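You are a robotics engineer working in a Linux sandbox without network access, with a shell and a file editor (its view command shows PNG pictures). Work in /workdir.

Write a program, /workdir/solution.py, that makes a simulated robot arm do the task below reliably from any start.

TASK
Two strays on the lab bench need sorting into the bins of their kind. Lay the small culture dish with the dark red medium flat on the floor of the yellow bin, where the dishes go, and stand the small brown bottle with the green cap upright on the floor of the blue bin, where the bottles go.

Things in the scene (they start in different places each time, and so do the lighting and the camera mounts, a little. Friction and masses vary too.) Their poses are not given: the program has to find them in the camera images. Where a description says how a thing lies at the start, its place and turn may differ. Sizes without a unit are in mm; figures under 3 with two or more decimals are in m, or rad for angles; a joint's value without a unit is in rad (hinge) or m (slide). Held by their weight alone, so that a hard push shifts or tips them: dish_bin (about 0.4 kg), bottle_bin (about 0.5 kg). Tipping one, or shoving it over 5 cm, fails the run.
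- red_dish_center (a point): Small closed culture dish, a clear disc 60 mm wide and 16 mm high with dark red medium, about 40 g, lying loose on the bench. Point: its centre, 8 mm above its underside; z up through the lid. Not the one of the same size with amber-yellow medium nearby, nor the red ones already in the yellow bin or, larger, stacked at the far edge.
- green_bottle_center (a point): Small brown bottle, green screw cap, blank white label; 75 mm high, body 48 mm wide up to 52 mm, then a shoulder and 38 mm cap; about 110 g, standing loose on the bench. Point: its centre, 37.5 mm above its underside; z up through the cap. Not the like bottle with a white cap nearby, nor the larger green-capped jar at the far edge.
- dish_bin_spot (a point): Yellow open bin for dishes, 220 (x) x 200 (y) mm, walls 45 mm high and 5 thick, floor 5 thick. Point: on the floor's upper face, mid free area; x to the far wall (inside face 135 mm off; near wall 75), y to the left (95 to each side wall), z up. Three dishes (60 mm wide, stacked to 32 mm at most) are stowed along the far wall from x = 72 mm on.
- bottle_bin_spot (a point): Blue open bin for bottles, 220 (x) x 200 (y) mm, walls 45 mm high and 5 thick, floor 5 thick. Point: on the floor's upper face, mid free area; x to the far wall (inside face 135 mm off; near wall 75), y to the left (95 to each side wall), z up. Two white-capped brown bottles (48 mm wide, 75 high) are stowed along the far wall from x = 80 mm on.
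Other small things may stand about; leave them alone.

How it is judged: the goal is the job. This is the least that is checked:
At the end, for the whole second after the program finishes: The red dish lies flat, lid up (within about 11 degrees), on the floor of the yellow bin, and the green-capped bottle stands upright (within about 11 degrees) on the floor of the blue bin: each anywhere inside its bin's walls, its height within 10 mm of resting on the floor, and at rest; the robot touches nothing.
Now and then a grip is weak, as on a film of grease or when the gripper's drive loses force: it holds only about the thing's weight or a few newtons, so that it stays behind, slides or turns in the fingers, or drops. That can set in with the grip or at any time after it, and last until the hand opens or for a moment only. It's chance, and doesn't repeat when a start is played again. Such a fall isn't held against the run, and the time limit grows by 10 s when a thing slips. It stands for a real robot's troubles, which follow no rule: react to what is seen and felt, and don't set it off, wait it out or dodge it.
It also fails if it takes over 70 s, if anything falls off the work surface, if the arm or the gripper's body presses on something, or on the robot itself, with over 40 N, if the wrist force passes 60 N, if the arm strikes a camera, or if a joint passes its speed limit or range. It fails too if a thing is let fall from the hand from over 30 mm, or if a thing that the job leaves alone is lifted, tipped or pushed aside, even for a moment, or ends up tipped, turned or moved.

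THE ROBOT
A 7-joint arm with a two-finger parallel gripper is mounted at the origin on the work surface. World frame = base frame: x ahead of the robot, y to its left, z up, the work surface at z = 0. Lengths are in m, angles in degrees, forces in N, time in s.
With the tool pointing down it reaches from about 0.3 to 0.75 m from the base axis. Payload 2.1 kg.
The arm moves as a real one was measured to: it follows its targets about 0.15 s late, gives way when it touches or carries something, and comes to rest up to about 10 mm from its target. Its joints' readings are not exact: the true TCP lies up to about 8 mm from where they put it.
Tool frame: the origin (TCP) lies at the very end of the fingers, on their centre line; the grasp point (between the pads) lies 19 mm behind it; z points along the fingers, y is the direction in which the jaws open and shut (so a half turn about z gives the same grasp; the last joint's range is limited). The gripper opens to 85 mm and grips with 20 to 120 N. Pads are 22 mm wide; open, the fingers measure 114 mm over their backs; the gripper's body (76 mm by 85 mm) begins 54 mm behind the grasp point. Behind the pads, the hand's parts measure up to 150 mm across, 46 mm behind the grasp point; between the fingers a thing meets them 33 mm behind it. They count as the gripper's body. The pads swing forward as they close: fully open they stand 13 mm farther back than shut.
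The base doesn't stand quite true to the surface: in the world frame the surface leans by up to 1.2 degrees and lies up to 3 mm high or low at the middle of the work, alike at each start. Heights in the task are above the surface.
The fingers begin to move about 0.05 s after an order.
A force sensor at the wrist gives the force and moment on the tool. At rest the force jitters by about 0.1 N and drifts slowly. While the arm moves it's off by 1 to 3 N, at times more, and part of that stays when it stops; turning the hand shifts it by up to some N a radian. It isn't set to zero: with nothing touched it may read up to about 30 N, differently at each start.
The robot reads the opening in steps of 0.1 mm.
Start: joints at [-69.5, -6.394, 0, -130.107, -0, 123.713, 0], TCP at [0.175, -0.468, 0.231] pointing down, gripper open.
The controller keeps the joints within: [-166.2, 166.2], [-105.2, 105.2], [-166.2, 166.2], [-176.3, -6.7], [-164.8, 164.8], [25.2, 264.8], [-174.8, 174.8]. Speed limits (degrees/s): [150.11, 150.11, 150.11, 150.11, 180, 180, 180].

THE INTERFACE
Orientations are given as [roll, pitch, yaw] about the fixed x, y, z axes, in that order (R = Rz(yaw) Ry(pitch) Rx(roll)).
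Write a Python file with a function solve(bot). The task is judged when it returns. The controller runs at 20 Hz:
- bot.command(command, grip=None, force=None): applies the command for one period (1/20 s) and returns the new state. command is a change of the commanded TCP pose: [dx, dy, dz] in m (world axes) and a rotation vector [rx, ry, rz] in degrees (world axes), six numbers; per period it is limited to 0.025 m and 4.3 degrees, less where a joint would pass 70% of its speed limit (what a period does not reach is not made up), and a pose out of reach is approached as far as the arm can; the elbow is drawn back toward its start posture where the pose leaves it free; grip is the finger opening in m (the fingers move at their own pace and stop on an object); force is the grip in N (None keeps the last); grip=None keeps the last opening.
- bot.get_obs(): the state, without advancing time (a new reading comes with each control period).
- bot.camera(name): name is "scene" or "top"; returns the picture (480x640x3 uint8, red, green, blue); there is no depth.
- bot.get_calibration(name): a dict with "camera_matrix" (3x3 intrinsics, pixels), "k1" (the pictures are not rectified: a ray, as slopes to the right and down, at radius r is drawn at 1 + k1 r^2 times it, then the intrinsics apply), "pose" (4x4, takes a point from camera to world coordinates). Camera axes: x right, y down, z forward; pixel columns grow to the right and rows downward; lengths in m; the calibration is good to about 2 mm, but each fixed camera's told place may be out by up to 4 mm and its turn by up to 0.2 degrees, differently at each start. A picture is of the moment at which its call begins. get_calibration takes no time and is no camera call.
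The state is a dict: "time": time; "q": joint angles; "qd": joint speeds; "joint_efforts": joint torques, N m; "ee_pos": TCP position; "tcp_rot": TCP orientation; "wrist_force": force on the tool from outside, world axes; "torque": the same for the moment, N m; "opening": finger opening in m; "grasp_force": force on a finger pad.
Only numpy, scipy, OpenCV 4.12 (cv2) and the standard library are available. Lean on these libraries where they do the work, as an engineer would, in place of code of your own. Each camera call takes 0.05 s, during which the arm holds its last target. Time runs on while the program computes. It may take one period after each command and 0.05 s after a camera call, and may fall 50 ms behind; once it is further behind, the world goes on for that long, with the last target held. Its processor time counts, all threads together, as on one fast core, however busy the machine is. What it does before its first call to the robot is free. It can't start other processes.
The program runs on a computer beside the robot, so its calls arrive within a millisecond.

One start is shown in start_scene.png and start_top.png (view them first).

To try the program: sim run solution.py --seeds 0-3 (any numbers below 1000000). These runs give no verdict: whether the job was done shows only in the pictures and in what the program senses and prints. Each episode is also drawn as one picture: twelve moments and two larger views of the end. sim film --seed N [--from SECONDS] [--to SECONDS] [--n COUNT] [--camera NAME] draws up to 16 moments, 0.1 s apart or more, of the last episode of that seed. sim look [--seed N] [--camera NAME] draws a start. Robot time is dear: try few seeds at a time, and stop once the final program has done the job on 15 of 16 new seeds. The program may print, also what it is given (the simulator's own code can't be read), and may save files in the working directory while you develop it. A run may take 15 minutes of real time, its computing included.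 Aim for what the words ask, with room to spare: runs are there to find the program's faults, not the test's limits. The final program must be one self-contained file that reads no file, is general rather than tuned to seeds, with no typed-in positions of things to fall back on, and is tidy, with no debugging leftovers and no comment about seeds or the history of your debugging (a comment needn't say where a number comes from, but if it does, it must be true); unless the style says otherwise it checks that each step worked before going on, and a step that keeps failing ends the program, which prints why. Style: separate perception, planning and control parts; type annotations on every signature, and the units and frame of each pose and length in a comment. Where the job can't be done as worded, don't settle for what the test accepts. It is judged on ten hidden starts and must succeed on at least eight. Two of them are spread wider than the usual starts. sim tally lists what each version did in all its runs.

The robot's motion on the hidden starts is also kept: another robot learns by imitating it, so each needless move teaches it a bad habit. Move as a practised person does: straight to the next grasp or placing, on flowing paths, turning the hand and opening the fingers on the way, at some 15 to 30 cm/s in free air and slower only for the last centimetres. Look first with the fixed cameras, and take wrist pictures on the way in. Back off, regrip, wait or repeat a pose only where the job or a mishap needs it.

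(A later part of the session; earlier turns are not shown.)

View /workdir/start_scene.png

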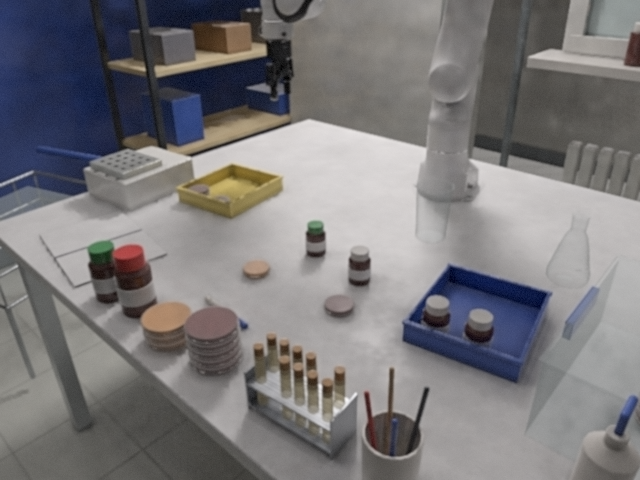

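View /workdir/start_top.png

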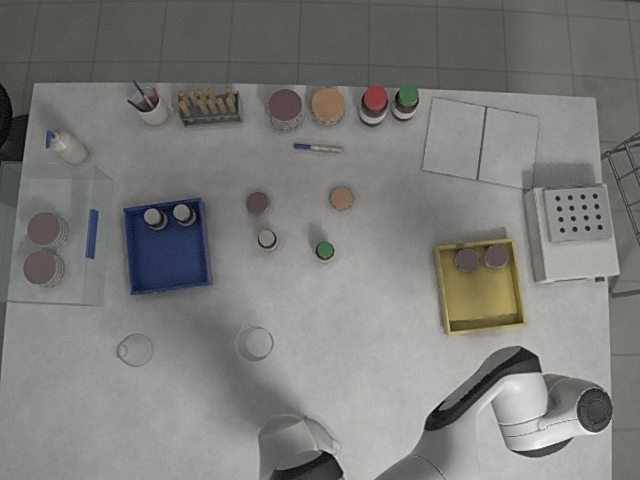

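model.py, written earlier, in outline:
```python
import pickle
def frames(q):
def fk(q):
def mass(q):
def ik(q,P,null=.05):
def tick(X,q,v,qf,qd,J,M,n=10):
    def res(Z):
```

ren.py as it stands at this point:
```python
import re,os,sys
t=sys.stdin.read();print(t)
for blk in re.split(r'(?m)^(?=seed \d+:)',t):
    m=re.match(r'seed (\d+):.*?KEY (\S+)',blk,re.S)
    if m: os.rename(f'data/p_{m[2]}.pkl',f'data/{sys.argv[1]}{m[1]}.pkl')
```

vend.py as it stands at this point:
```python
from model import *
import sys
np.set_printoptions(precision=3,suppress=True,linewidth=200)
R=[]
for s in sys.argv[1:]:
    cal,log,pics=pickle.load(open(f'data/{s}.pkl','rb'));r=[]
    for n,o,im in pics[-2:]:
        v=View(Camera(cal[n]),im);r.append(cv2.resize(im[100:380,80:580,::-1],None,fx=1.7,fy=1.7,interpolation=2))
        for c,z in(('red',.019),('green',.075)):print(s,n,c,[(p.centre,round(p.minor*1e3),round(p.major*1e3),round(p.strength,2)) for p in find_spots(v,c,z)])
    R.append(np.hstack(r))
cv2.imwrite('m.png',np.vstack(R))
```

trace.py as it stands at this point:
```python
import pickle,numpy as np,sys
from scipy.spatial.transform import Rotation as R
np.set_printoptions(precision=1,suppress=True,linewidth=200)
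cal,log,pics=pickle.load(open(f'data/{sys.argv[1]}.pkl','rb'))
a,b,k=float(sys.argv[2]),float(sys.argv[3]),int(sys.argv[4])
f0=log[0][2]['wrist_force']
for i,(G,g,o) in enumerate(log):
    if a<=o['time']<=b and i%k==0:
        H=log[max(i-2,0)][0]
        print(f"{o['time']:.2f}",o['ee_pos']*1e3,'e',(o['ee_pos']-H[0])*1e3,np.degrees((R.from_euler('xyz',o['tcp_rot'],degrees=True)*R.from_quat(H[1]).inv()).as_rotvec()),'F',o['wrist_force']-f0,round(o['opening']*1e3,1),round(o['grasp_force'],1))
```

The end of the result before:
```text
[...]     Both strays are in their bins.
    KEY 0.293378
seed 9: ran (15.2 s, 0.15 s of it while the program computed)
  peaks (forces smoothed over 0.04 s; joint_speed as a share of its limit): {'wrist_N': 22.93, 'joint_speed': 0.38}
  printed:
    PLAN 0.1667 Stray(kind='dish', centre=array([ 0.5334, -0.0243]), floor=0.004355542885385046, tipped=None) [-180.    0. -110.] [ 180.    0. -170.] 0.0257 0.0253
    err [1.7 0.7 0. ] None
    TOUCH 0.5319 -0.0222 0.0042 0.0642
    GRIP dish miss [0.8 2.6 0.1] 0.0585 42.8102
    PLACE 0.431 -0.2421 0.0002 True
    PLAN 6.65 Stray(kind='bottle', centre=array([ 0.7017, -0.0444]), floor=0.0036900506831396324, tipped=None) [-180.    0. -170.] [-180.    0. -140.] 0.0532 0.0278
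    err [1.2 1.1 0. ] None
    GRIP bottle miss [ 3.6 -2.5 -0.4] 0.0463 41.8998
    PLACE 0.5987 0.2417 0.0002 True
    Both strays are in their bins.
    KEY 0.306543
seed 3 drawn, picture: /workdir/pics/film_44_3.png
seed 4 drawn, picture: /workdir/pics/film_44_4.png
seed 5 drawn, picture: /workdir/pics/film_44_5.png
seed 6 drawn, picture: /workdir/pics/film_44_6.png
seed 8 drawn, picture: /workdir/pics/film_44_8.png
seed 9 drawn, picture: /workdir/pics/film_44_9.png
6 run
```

```bash
cd /workdir; cat > gt.py <<'E'
from model import *
import sys
np.set_printoptions(precision=1,suppress=True,linewidth=200)
class B:
    def __init__(s,cal,pics):s.cal=cal;s.p=list(pics)
    def camera(s,n):return s.p.pop(0)[2]
    def get_calibration(s,n):return s.cal[n]
for s in sys.argv[1:]:
    cal,log,pics=pickle.load(open(f'data/r{s}.pkl','rb'))
    P=Perception(B(cal,pics[:3]+pics[-2:]));o=pics[2][1]
    e=P.wrist_error(Pose(o['ee_pos'],Rotation.from_euler('xyz',o['tcp_rot'],degrees=True)));P.look()
    i=next(i for i in range(5,len(log)) if log[i][1]==.085 and log[i-1][2]['grasp_force']>30);o=log[i-1][2]
    k='dish' if o['opening']>.05 else 'bottle';st=P.find(k)
    if st is None:print(s,k,None);continue
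    R=Rotation.from_euler('xyz',o['tcp_rot'],degrees=True)
    d=at_height(st.centre-o['ee_pos'][:2],0)
    print(s,k,st.tipped,round(o['ee_pos'][1],2),'seen-told',d[:2]*1e3,'marker',e[:2]*1e3,'tool',R.inv().apply(d-e)[:2]*1e3)
E
python3 gt.py 1 2 3 4 5 6 7 8 9 10
cat > parts/inj.py <<'E'

_S={'n':0,'done':set(),'act':0}
def HOOK(s,g):
    o=s.b.get_obs(); k='d' if o['opening']>.052 else 'b'
    h=int(s.b.get_calibration('top')['pose'][0][3]*1e6)
    if _S['act']:
        _S['act']-=1
        return _S['w'] if _S['act'] else (0. if g is None else g)
    _S['n']=_S['n']+1 if o['grasp_force']>30 else 0
    if k not in _S['done'] and _S['n']==WHEN[(h+(k=='d'))%len(WHEN)]:
        _S['done'].add(k);_S['act']=4;_S['w']=o['opening']+.003;print('INJECT',k,_S['n'],o['time']);return _S['w']
    return g
E
(cat dev.py parts/inj.py; echo 'WHEN=[4,18,25,11]') > inj.py; sim run inj.py --seeds 11-14 | python3 ren.py i | cut -c1-190 | grep -v 'TOUCH\|err \|KEY'
```

```text
1 dish None -0.38 seen-told [-1.3  8.7] marker [-3.8  3.6] tool [ 1.7 -5.5]
2 dish None 0.35 seen-told [1.9 1.4] marker [ 0.3 -1.7] tool [ 0.8 -3.4]
3 bottle None 0.3 seen-told [-2.6 -3.7] marker [-1.4 -4.1] tool [-1.   0.7]
4 dish None 0.3 seen-told [-4.  -2.1] marker [-5.  -1.3] tool [1.3 0.1]
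5 dish None -0.4 seen-told [-3.2  3.6] marker [-2.6 -1.2] tool [-2.5 -4.2]
6 bottle None -0.25 seen-told [ 3.1 -1.1] marker [-1.6 -1.9] tool [ 3.1 -3.7]
7 bottle None 0.24 seen-told [ 1.3 -4.4] marker [-3.3 -3.3] tool [ 4.7 -0.9]
8 dish None 0.32 seen-told [-1.4 -3.7] marker [-2.1 -5.1] tool [ 0.5 -1.5]
9 dish None -0.24 seen-told [-5.   3.9] marker [1.7 0.7] tool [6.  4.3]
10 bottle None -0.26 seen-told [-9.8  2.1] marker [-4.2 -0.9] tool [3.  5.6]
seed 11: ran (20.6 s, 0.2 s of it while the program computed)
  peaks (forces smoothed over 0.04 s; joint_speed as a share of its limit): {'wrist_N': 25.66, 'joint_speed': 0.45}
  printed:
    PLAN 0.2083 Stray(kind='bottle', centre=array([ 0.4963, -0.183 ]), floor=0.0031971976108768727, tipped=None) [-180.    0.  -80.] [-180.    0.  -50.] 0.0306 0.0272
    GRIP bottle miss [ 1.5 -0.3 -0.7] 0.0464 41.0653
    INJECT b 25 4.5
    SLIP 4.8 0.0435 0.0 [ -24.7 -163.2   25.9]
    PLACE 0.482 -0.3451 0.0207 True
    The bottle: it did not meet the bin's floor at the height expected.
    at 5.2 [ 480.8 -345.9   60.1]
    PLAN 5.75 Stray(kind='dish', centre=array([0.4439, 0.0092]), floor=0.004891982752363821, tipped=None) [-180.    0.  -40.] [-180.   -0.  -40.] 0.0224 0.0241
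    GRIP dish miss [0.6 0.2 0.5] 0.0585 42.8163
    INJECT d 11 9.15
    SLIP 9.45 0.0557 0.0 [-4.9 35.8 80.8]
    The dish: it slipped out of the fingers.
    at 10.05 [444.5  49.9 105.6]
    LOOK 12.3 Stray(kind='dish', centre=array([0.4513, 0.0241]), floor=0.0049889379270570255, tipped=None)
    LOOK 12.6 Stray(kind='dish', centre=array([0.4515, 0.024 ]), floor=0.0049877507355647385, tipped=None)
    PLAN 12.6 Stray(kind='dish', centre=array([0.4515, 0.024 ]), floor=0.0049877507355647385, tipped=None) [ 180.    0. -130.] [-180.    0.  -40.] 0.0289 0.0241
    GRIP dish miss [1.5 2.4 0.7] 0.0585 42.8206
    PLACE 0.4227 0.2201 0.0006 True
    Both strays are in their bins.
seed 12: ran (28.9 s, 0.2 s of it while the program computed)
  peaks (forces smoothed over 0.04 s; joint_speed as a share of its limit): {'wrist_N': 27.6, 'joint_speed': 0.67}
  printed:
    PLAN 0.2083 Stray(kind='dish', centre=array([ 0.4374, -0.0203]), floor=0.00467498523794656, tipped=None) [-180.    0.  -70.] [-180.    0.  -10.] 0.0785 0.025
    GRIP dish miss [0.9 0.9 0.7] 0.0585 42.8277
    INJECT d 11 4.25
    SLIP 4.55 0.0557 0.0 [  4.3 -39.9  78.4]
    The dish: it slipped out of the fingers.
    at 5.15 [445.6 -61.2 100.7]
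    LOOK 7.45 Stray(kind='dish', centre=array([ 0.4523, -0.0301]), floor=0.00455215173985983, tipped=None)
    LOOK 7.75 Stray(kind='dish', centre=array([ 0.4524, -0.0302]), floor=0.004551279517030225, tipped=None)
    PLAN 7.75 Stray(kind='dish', centre=array([ 0.4524, -0.0302]), floor=0.004551279517030225, tipped=None) [-180.    0. -110.] [ 180.    0. -170.] 0.04 0.023
    GRIP dish miss [1.5 1.8 0.8] 0.0585 42.8325
    PLACE 0.4701 -0.2861 0.0006 True
    PLAN 13.6 Stray(kind='bottle', centre=array([ 0.5525, -0.1271]), floor=0.0034757168108416484, tipped=None) [ 180.    0. -130.] [-180.    0.  -40.] 0.0298 0.0346
    GRIP bottle miss [ 2.2 -0.9  0.8] 0.0463 41.767
    INJECT b 25 17.2
    SLIP 17.5 0.0434 0.0 [-13.6 219.5 106.2]
    The bottle: it slipped out of the fingers.
    at 18.0 [543.   90.3 150.8]
    LOOK 20.05 Stray(kind='bottle', centre=array([0.5497, 0.1699]), floor=0.005860219802172623, tipped=np.float64(1.3962634015954636))
    LOOK 20.35 Stray(kind='bottle', centre=array([0.5495, 0.1701]), floor=0.005862174565384768, tipped=np.float64(1.3962634015954636))
    PLAN 20.35 Stray(kind='bottle', centre=array([0.5495, 0.1701]), floor=0.005862174565384768, tipped=np.float64(1.3962634015954636)) [ 180.  -35. -100.] [-180.   55. -100.] 0.0169 0.0041
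    GRIP bottle miss [ 5.  -0.3 -1.8] 0.0466 41.2831
    PLACE 0.5243 0.3728 0.0047 True
    Both strays are in their bins.
seed 13: ran (20.24 s, 0.19 s of it while the program computed)
  peaks (forces smoothed over 0.04 s; joint_speed as a share of its limit): {'wrist_N': 33.73, 'joint_speed': 0.31}
  printed:
    PLAN 0.2 Stray(kind='dish', centre=array([ 0.4467, -0.0325]), floor=0.004549483318988527, tipped=None) [180.   0.  20.] [180.   0.  20.] 0.0232 0.024
    GRIP dish miss [1.6 7.1 1.3] 0.0585 43.7191
    INJECT d 18 4.6417
    SLIP 4.9417 0.0557 0.0 [   3.5 -117.2  109.8]
    The dish: it slipped out of the fingers.
    at 5.5417 [ 444.6 -171.7  106.7]
    LOOK 7.9417 Stray(kind='dish', centre=array([ 0.4106, -0.119 ]), floor=0.003966413683080402, tipped=None)
    LOOK 8.2417 Stray(kind='dish', centre=array([ 0.4108, -0.1192]), floor=0.003964154574389967, tipped=None)
    PLAN 8.2417 Stray(kind='dish', centre=array([ 0.4108, -0.1192]), floor=0.003964154574389967, tipped=None) [-180.    0.  -30.] [-180.    0.  -30.] 0.065 0.0236
    GRIP dish miss [ 1.6 -3.5  0.8] 0.0585 42.808
    PLACE 0.4569 -0.3896 0.0008 True
    PLAN 13.9417 Stray(kind='bottle', centre=array([ 0.5278, -0.0006]), floor=0.004562254106698675, tipped=None) [-180.    0.  -30.] [-180.    0.  -30.] 0.0679 0.0419
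    GRIP bottle miss [-1.4  0.7 -0.2] 0.0464 41.0832
    INJECT b 4 17.2417
    SLIP 17.5417 0.0448 41.3469 [ 0.   0.  22.8]
    PLACE 0.5167 -0.0023 0.0129 True
    The bottle: it began to slip and was put back.
    at 18.1417 [521.1  -3.   51.2]
    Both strays are in their bins.
seed 14: ran (10.06 s, 0.21 s of it while the program computed)
  peaks (forces smoothed over 0.04 s; joint_speed as a share of its limit): {'wrist_N': 7.09, 'joint_speed': 0.37}
  printed:
    PLAN 0.2167 Stray(kind='bottle', centre=array([0.7034, 0.1361]), floor=0.005128785919483418, tipped=None) [-180.    0.  -70.] [-180.    0.  -25.] 0.1125 0.0327
    GRIP bottle miss [ 4.2 -0.4 -3.1] 0.0464 42.6563
    INJECT b 11 5.1083
    SLIP 5.4083 0.0435 0.0 [-10.8  16.9 105.1]
    The bottle: it slipped out of the fingers.
    at 5.9083 [696.3 154.4 154.2]
    LOOK 8.3583 Stray(kind='bottle', centre=array([0.6669, 0.2296]), floor=0.005986521386366618, tipped=np.float64(1.7802358370342162))
    LOOK 8.6583 Stray(kind='bottle', centre=array([0.6678, 0.23  ]), floor=0.005986905522520954, tipped=np.float64(1.8151424220741028))
    Stopped: the bottle lies where the arm can't take it.
seed 11 drawn, picture: /workdir/pics/film_48_11.png
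seed 12 drawn, picture: /workdir/pics/film_48_12.png
seed 13 drawn, picture: /workdir/pics/film_48_13.png
seed 14 drawn, picture: /workdir/pics/film_48_14.png
4 run
```

```bash
cd /workdir; python3 vend.py i11 i12 i13 i14 | grep green; python3 trace.py i13 16.9 20 1;python3 trace.py i13 2.6 3.9 1
```

View /workdir/m.png

View /workdir/pics/film_48_12.png

```text
i11 top green [(array([ 0.486, -0.353]), 20, 20, 0.3)]
i11 scene green [(array([ 0.496, -0.348]), 24, 34, 0.36)]
i12 top green [(array([0.523, 0.367]), 18, 19, 0.3)]
i12 scene green [(array([0.522, 0.358]), 23, 34, 0.41), (array([0.546, 0.417]), 14, 17, 0.08), (array([0.542, 0.448]), 12, 18, 0.07)]
i13 top green []
i13 scene green [(array([0.522, 0.005]), 17, 30, 0.38), (array([0.553, 0.351]), 46, 109, 0.09)]
i14 top green [(array([0.65, 0.25]), 12, 22, 0.26)]
i14 scene green [(array([0.704, 0.286]), 9, 18, 0.22)]
16.94 [523.2  -0.2  38. ] e [-2.6  1.5 -0.6] [ 0.1  0.  -0.1] F [ 0.6 -0.4  0.2] 60.5 0.0
16.99 [523.1   0.   37.7] e [-2.6  1.8 -0.8] [ 0.1  0.1 -0.1] F [ 0.3 -0.3  0.1] 55.5 0.0
17.04 [523.1  -0.2  37.7] e [-2.6  1.5 -0.9] [ 0.   0.1 -0.1] F [-0.  -0.4 -0.3] 50.4 0.0
17.09 [523.7  -0.7  38.1] e [-2.1  1.1 -0.5] [ 0.  -0.  -0.1] F [ 1.  -0.1  0.5] 46.4 41.3
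17.14 [524.4  -1.   38.4] e [-1.4  0.7 -0.2] [-0.  -0.1 -0.1] F [ 0.7 -0.4 -0.9] 46.4 41.1
17.19 [524.2  -1.6  38. ] e [-1.5  0.2 -0.6] [-0.1 -0.  -0.2] F [-1.   0.7  4.9] 46.4 41.8
17.24 [524.3  -1.7  38. ] e [-1.4  0.1 -0.5] [-0.1 -0.1 -0.2] F [-0.4 -0.2  1.2] 46.4 41.3
17.29 [524.7  -1.6  38.2] e [-1.1  0.1 -1.3] [-0.1 -0.1 -0.1] F [-0.3 -0.4 -1.5] 46.4 41.1
17.34 [526.1  -1.6  39.3] e [ 0.4  0.2 -3.2] [-0.1 -0.3 -0.1] F [ 0.3 -0.3 -1.4] 49.2 0.0
17.39 [528.6  -1.7  42.1] e [ 2.8  0.  -5.4] [-0.2 -0.5 -0.1] F [ 0.7 -0.3 -1.2] 49.5 0.0
17.44 [528.8  -2.2  46. ] e [ 3.  -0.5 -8.4] [-0.2 -0.4 -0.2] F [ 0.3 -0.8 -0.2] 49.5 0.0
17.49 [527.9  -2.7  49.8] e [ 2.1 -1.  -8.8] [-0.3 -0.2 -0.4] F [ 0.1 -0.7 -0. ] 49.5 0.1
17.54 [526.6  -3.   53.1] e [ 0.8 -1.2 -7.6] [-0.3  0.1 -0.5] F [ 0.2 -1.  -1.2] 44.8 41.3
17.59 [525.5  -3.   55.9] e [-0.2 -1.2 -5.5] [-0.3  0.3 -0.6] F [ 0.1 -0.7 -1.3] 44.7 40.9
17.64 [525.1  -2.8  58.2] e [-0.7 -1.1 -3.2] [-0.2  0.4 -0.7] F [-0.  -0.5 -0.4] 44.7 40.9
17.69 [525.   -2.4  59.2] e [-0.8 -0.6 -0.9] [-0.2  0.4 -0.7] F [ 0.4 -0.5 -0. ] 44.7 40.9
17.74 [524.1  -2.   58.7] e [-1.7 -0.2 -0.2] [-0.2  0.5 -0.7] F [ 1.  -0.8 -1. ] 44.7 40.9
17.79 [522.1  -1.8  57.4] e [-3.6 -0.1 -0.3] [-0.2  0.7 -0.7] F [ 0.4 -0.9 -0.9] 44.7 40.9
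17.84 [519.7  -1.9  55.5] e [-6.1 -0.1 -0.9] [-0.3  0.9 -0.6] F [-1.  -0.5 -0.9] 44.7 40.9
17.89 [517.6  -2.   53.3] e [-8.2 -0.3 -1.9] [-0.3  1.2 -0.6] F [-0.4 -0.8 -1.1] 44.7 40.9
17.94 [516.7  -2.3  51.5] e [-9.1 -0.5 -2.4] [-0.3  1.4 -0.6] F [-1.3 -0.   2.8] 44.7 41.5
17.99 [517.7  -2.4  51.5] e [-8.1 -0.7 -1.2] [-0.3  1.2 -0.6] F [-0.2 -0.4  0.3] 44.7 41.4
18.04 [519.2  -2.6  51.6] e [-6.5 -0.9  0.2] [-0.3  0.9 -0.6] F [ 0.4 -0.7  0.6] 50.5 0.0
18.09 [520.5  -2.8  51.5] e [-5.2 -1.1 -1. ] [-0.3  0.6 -0.6] F [ 0.3 -0.6  0.6] 57.9 0.0
18.14 [521.1  -3.   51.2] e [-4.7 -1.3 -1.2] [-0.4  0.5 -0.6] F [ 0.4 -0.7  0.2] 65.0 0.0
18.19 [521.   -3.1  50.9] e [-4.8 -1.3 -1.5] [-0.4  0.5 -0.6] F [ 0.2 -0.7 -0.1] 72.1 0.0
18.24 [520.9  -3.   50.8] e [-4.8 -1.2 -1.7] [-0.4  0.5 -0.6] F [-0.1 -0.6 -0.2] 78.7 0.0
18.29 [521.5  -2.8  51.2] e [-4.2 -1.  -2.3] [-0.3  0.5 -0.6] F [-0.5 -0.3 -0.6] 84.3 0.0
18.34 [523.7  -2.5  52.8] e [-2.1 -0.8 -3.5] [-0.3  0.2 -0.6] F [-0.1  0.4 -1.1] 85.0 0.0
18.39 [526.6  -2.1  56. ] e [ 0.9 -0.4 -4.9] [-0.2 -0.1 -0.6] F [ 0.4  0.4 -0.9] 85.0 0.0
18.44 [528.6  -2.   60.8] e [ 2.9 -0.3 -6.7] [-0.1 -0.3 -0.5] F [ 0.7  0.4 -1.7] 85.0 0.0
18.49 [529.7  -2.2  67.4] e [ 3.9 -0.4 -8.6] [-0.1 -0.3 -0.4] F [ 0.5 -1.  -1.9] 85.0 0.0
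18.54 [530.2  -2.4  76. ] e [  4.4  -0.7 -10.3] [-0.1 -0.2 -0.3] F [ 0.7 -0.4 -1.7] 85.0 0.0
18.59 [530.3  -2.7  86. ] e [  4.5  -1.  -10.5] [-0.2 -0.2 -0.3] F [ 0.1 -0.8 -0.8] 85.0 0.0
18.64 [530.   -2.9  96.4] e [ 4.3 -1.2 -8.6] [-0.2 -0.2 -0.3] F [ 0.8 -1.5  1. ] 85.0 0.0
18.69 [529.4  -2.9 106.1] e [ 3.6 -1.1 -5.5] [-0.3 -0.3 -0.2] F [ 1.4 -0.6 -0.3] 85.0 0.0
18.74 [528.6  -2.7 114.5] e [ 2.9 -0.9 -1.7] [-0.3 -0.4 -0.2] F [-0.2 -0.7  1.4] 85.0 0.0
2.64 [439.4 -31.1  59.2] e [-7.2  1.6 -1.1] [0.2 0.2 0.9] F [ 0.7 -0.5 -1.1] 85.0 0.0
2.69 [440.5 -30.6  49.4] e [-6.2  2.  -1.3] [0.5 0.3 1.1] F [ 1.4 -0.9 -0.9] 85.0 0.0
2.74 [442.3 -31.   41.9] e [-4.4  1.6 -0.7] [0.6 0.3 1.1] F [ 1.5 -0.6 -0.6] 85.0 0.0
2.79 [443.9 -31.8  35.9] e [-2.5  1.1  0.3] [0.7 0.3 1. ] F [ 1.1 -0.9 -0.2] 85.0 0.0
2.84 [444.9 -32.4  31. ] e [-1.1  0.8  1.4] [0.6 0.2 1. ] F [ 1.1 -1.5 -0. ] 85.0 0.0
2.89 [445.1 -32.3  26.6] e [-0.5  1.2  2.3] [0.5 0.1 1. ] F [ 0.8 -1.1  0.6] 85.0 0.0
2.94 [444.8 -31.5  22.6] e [-0.5  2.3  2.7] [0.4 0.2 1. ] F [ 1.  -1.1  0.2] 85.0 0.0
2.99 [444.6 -30.4  18.9] e [-0.7  3.4  2.8] [0.3 0.1 1.1] F [ 0.6 -1.2 -0.3] 85.0 0.0
3.04 [444.4 -29.4  15.4] e [-0.8  4.4  2.6] [0.2 0.1 1.1] F [ 0.5 -0.5 -0. ] 85.0 0.0
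3.09 [444.4 -29.   12.1] e [-0.8  4.8  2.3] [0.2 0.  1.1] F [ 0.2 -0.4  0. ] 85.0 0.0
3.14 [444.6 -29.4   9.3] e [-0.6  4.4  1.9] [ 0.3 -0.1  1. ] F [-0.2 -0.6  0.5] 85.0 0.0
3.19 [444.8 -30.3   6.7] e [-0.5  3.5  1.4] [ 0.3 -0.1  1. ] F [ 0.6 -1.  -0. ] 85.0 0.0
3.24 [445.  -31.4   4.5] e [-0.2  2.4  1. ] [ 0.3 -0.2  0.9] F [ 0.9 -1.   0.3] 85.0 0.0
3.29 [445.3 -32.3   2.6] e [0.1 1.6 0.7] [ 0.3 -0.2  0.8] F [ 0.4 -1.6 -0.1] 85.0 0.0
3.34 [445.6 -32.7   0.9] e [0.3 1.1 0.4] [ 0.3 -0.2  0.8] F [ 0.5 -1.4 -0.3] 82.2 0.0
3.39 [445.8 -32.6  -0.2] e [ 0.6  1.2 -0.3] [ 0.3 -0.1  0.8] F [ 0.7 -1.3 -0.4] 79.1 0.0
3.44 [446.  -32.   -1.1] e [ 0.8  1.8 -0.6] [ 0.3 -0.1  0.9] F [ 0.9 -1.2 -0.1] 76.2 0.0
3.49 [446.1 -31.4  -1.7] e [ 0.9  2.4 -0.7] [ 0.2 -0.1  0.9] F [ 0.5 -0.6  0.1] 73.2 0.0
3.54 [446.1 -30.9  -2.2] e [ 0.8  2.9 -0.7] [ 0.2 -0.1  1. ] F [ 0.7 -0.9  0.2] 70.1 0.1
3.59 [446.3 -30.2  -2. ] e [ 1.   3.6 -0.1] [ 0.1 -0.1  1.1] F [-8.5 -1.2 12.1] 67.3 5.4
3.64 [445.6 -28.7  -1. ] e [0.4 5.1 1.4] [ 0.1 -0.1  1.3] F [0.  0.4 1.2] 64.2 0.0
3.69 [446.1 -28.1  -0.8] e [0.9 5.7 2.2] [ 0.  -0.2  1.3] F [ 0.9 -0.  -0.3] 64.8 0.0
3.74 [446.3 -28.4  -0.6] e [ 1.1  5.4 -0.4] [-0.  -0.2  1.3] F [-5.2  3.   8.2] 62.5 3.7
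3.79 [445.9 -26.6   0.7] e [0.6 7.3 0.9] [-0.1 -0.2  1.4] F [-1.3  1.9 -0. ] 58.5 44.7
3.84 [446.8 -26.7   1.8] e [1.6 7.1 2. ] [-0.1 -0.3  1.4] F [0.6 0.6 0.6] 58.5 43.7
3.89 [447.  -29.2   1.7] e [1.7 4.6 1.9] [-0.2 -0.3  1.2] F [ 0.9 -0.2 -0.1] 58.5 43.7
```

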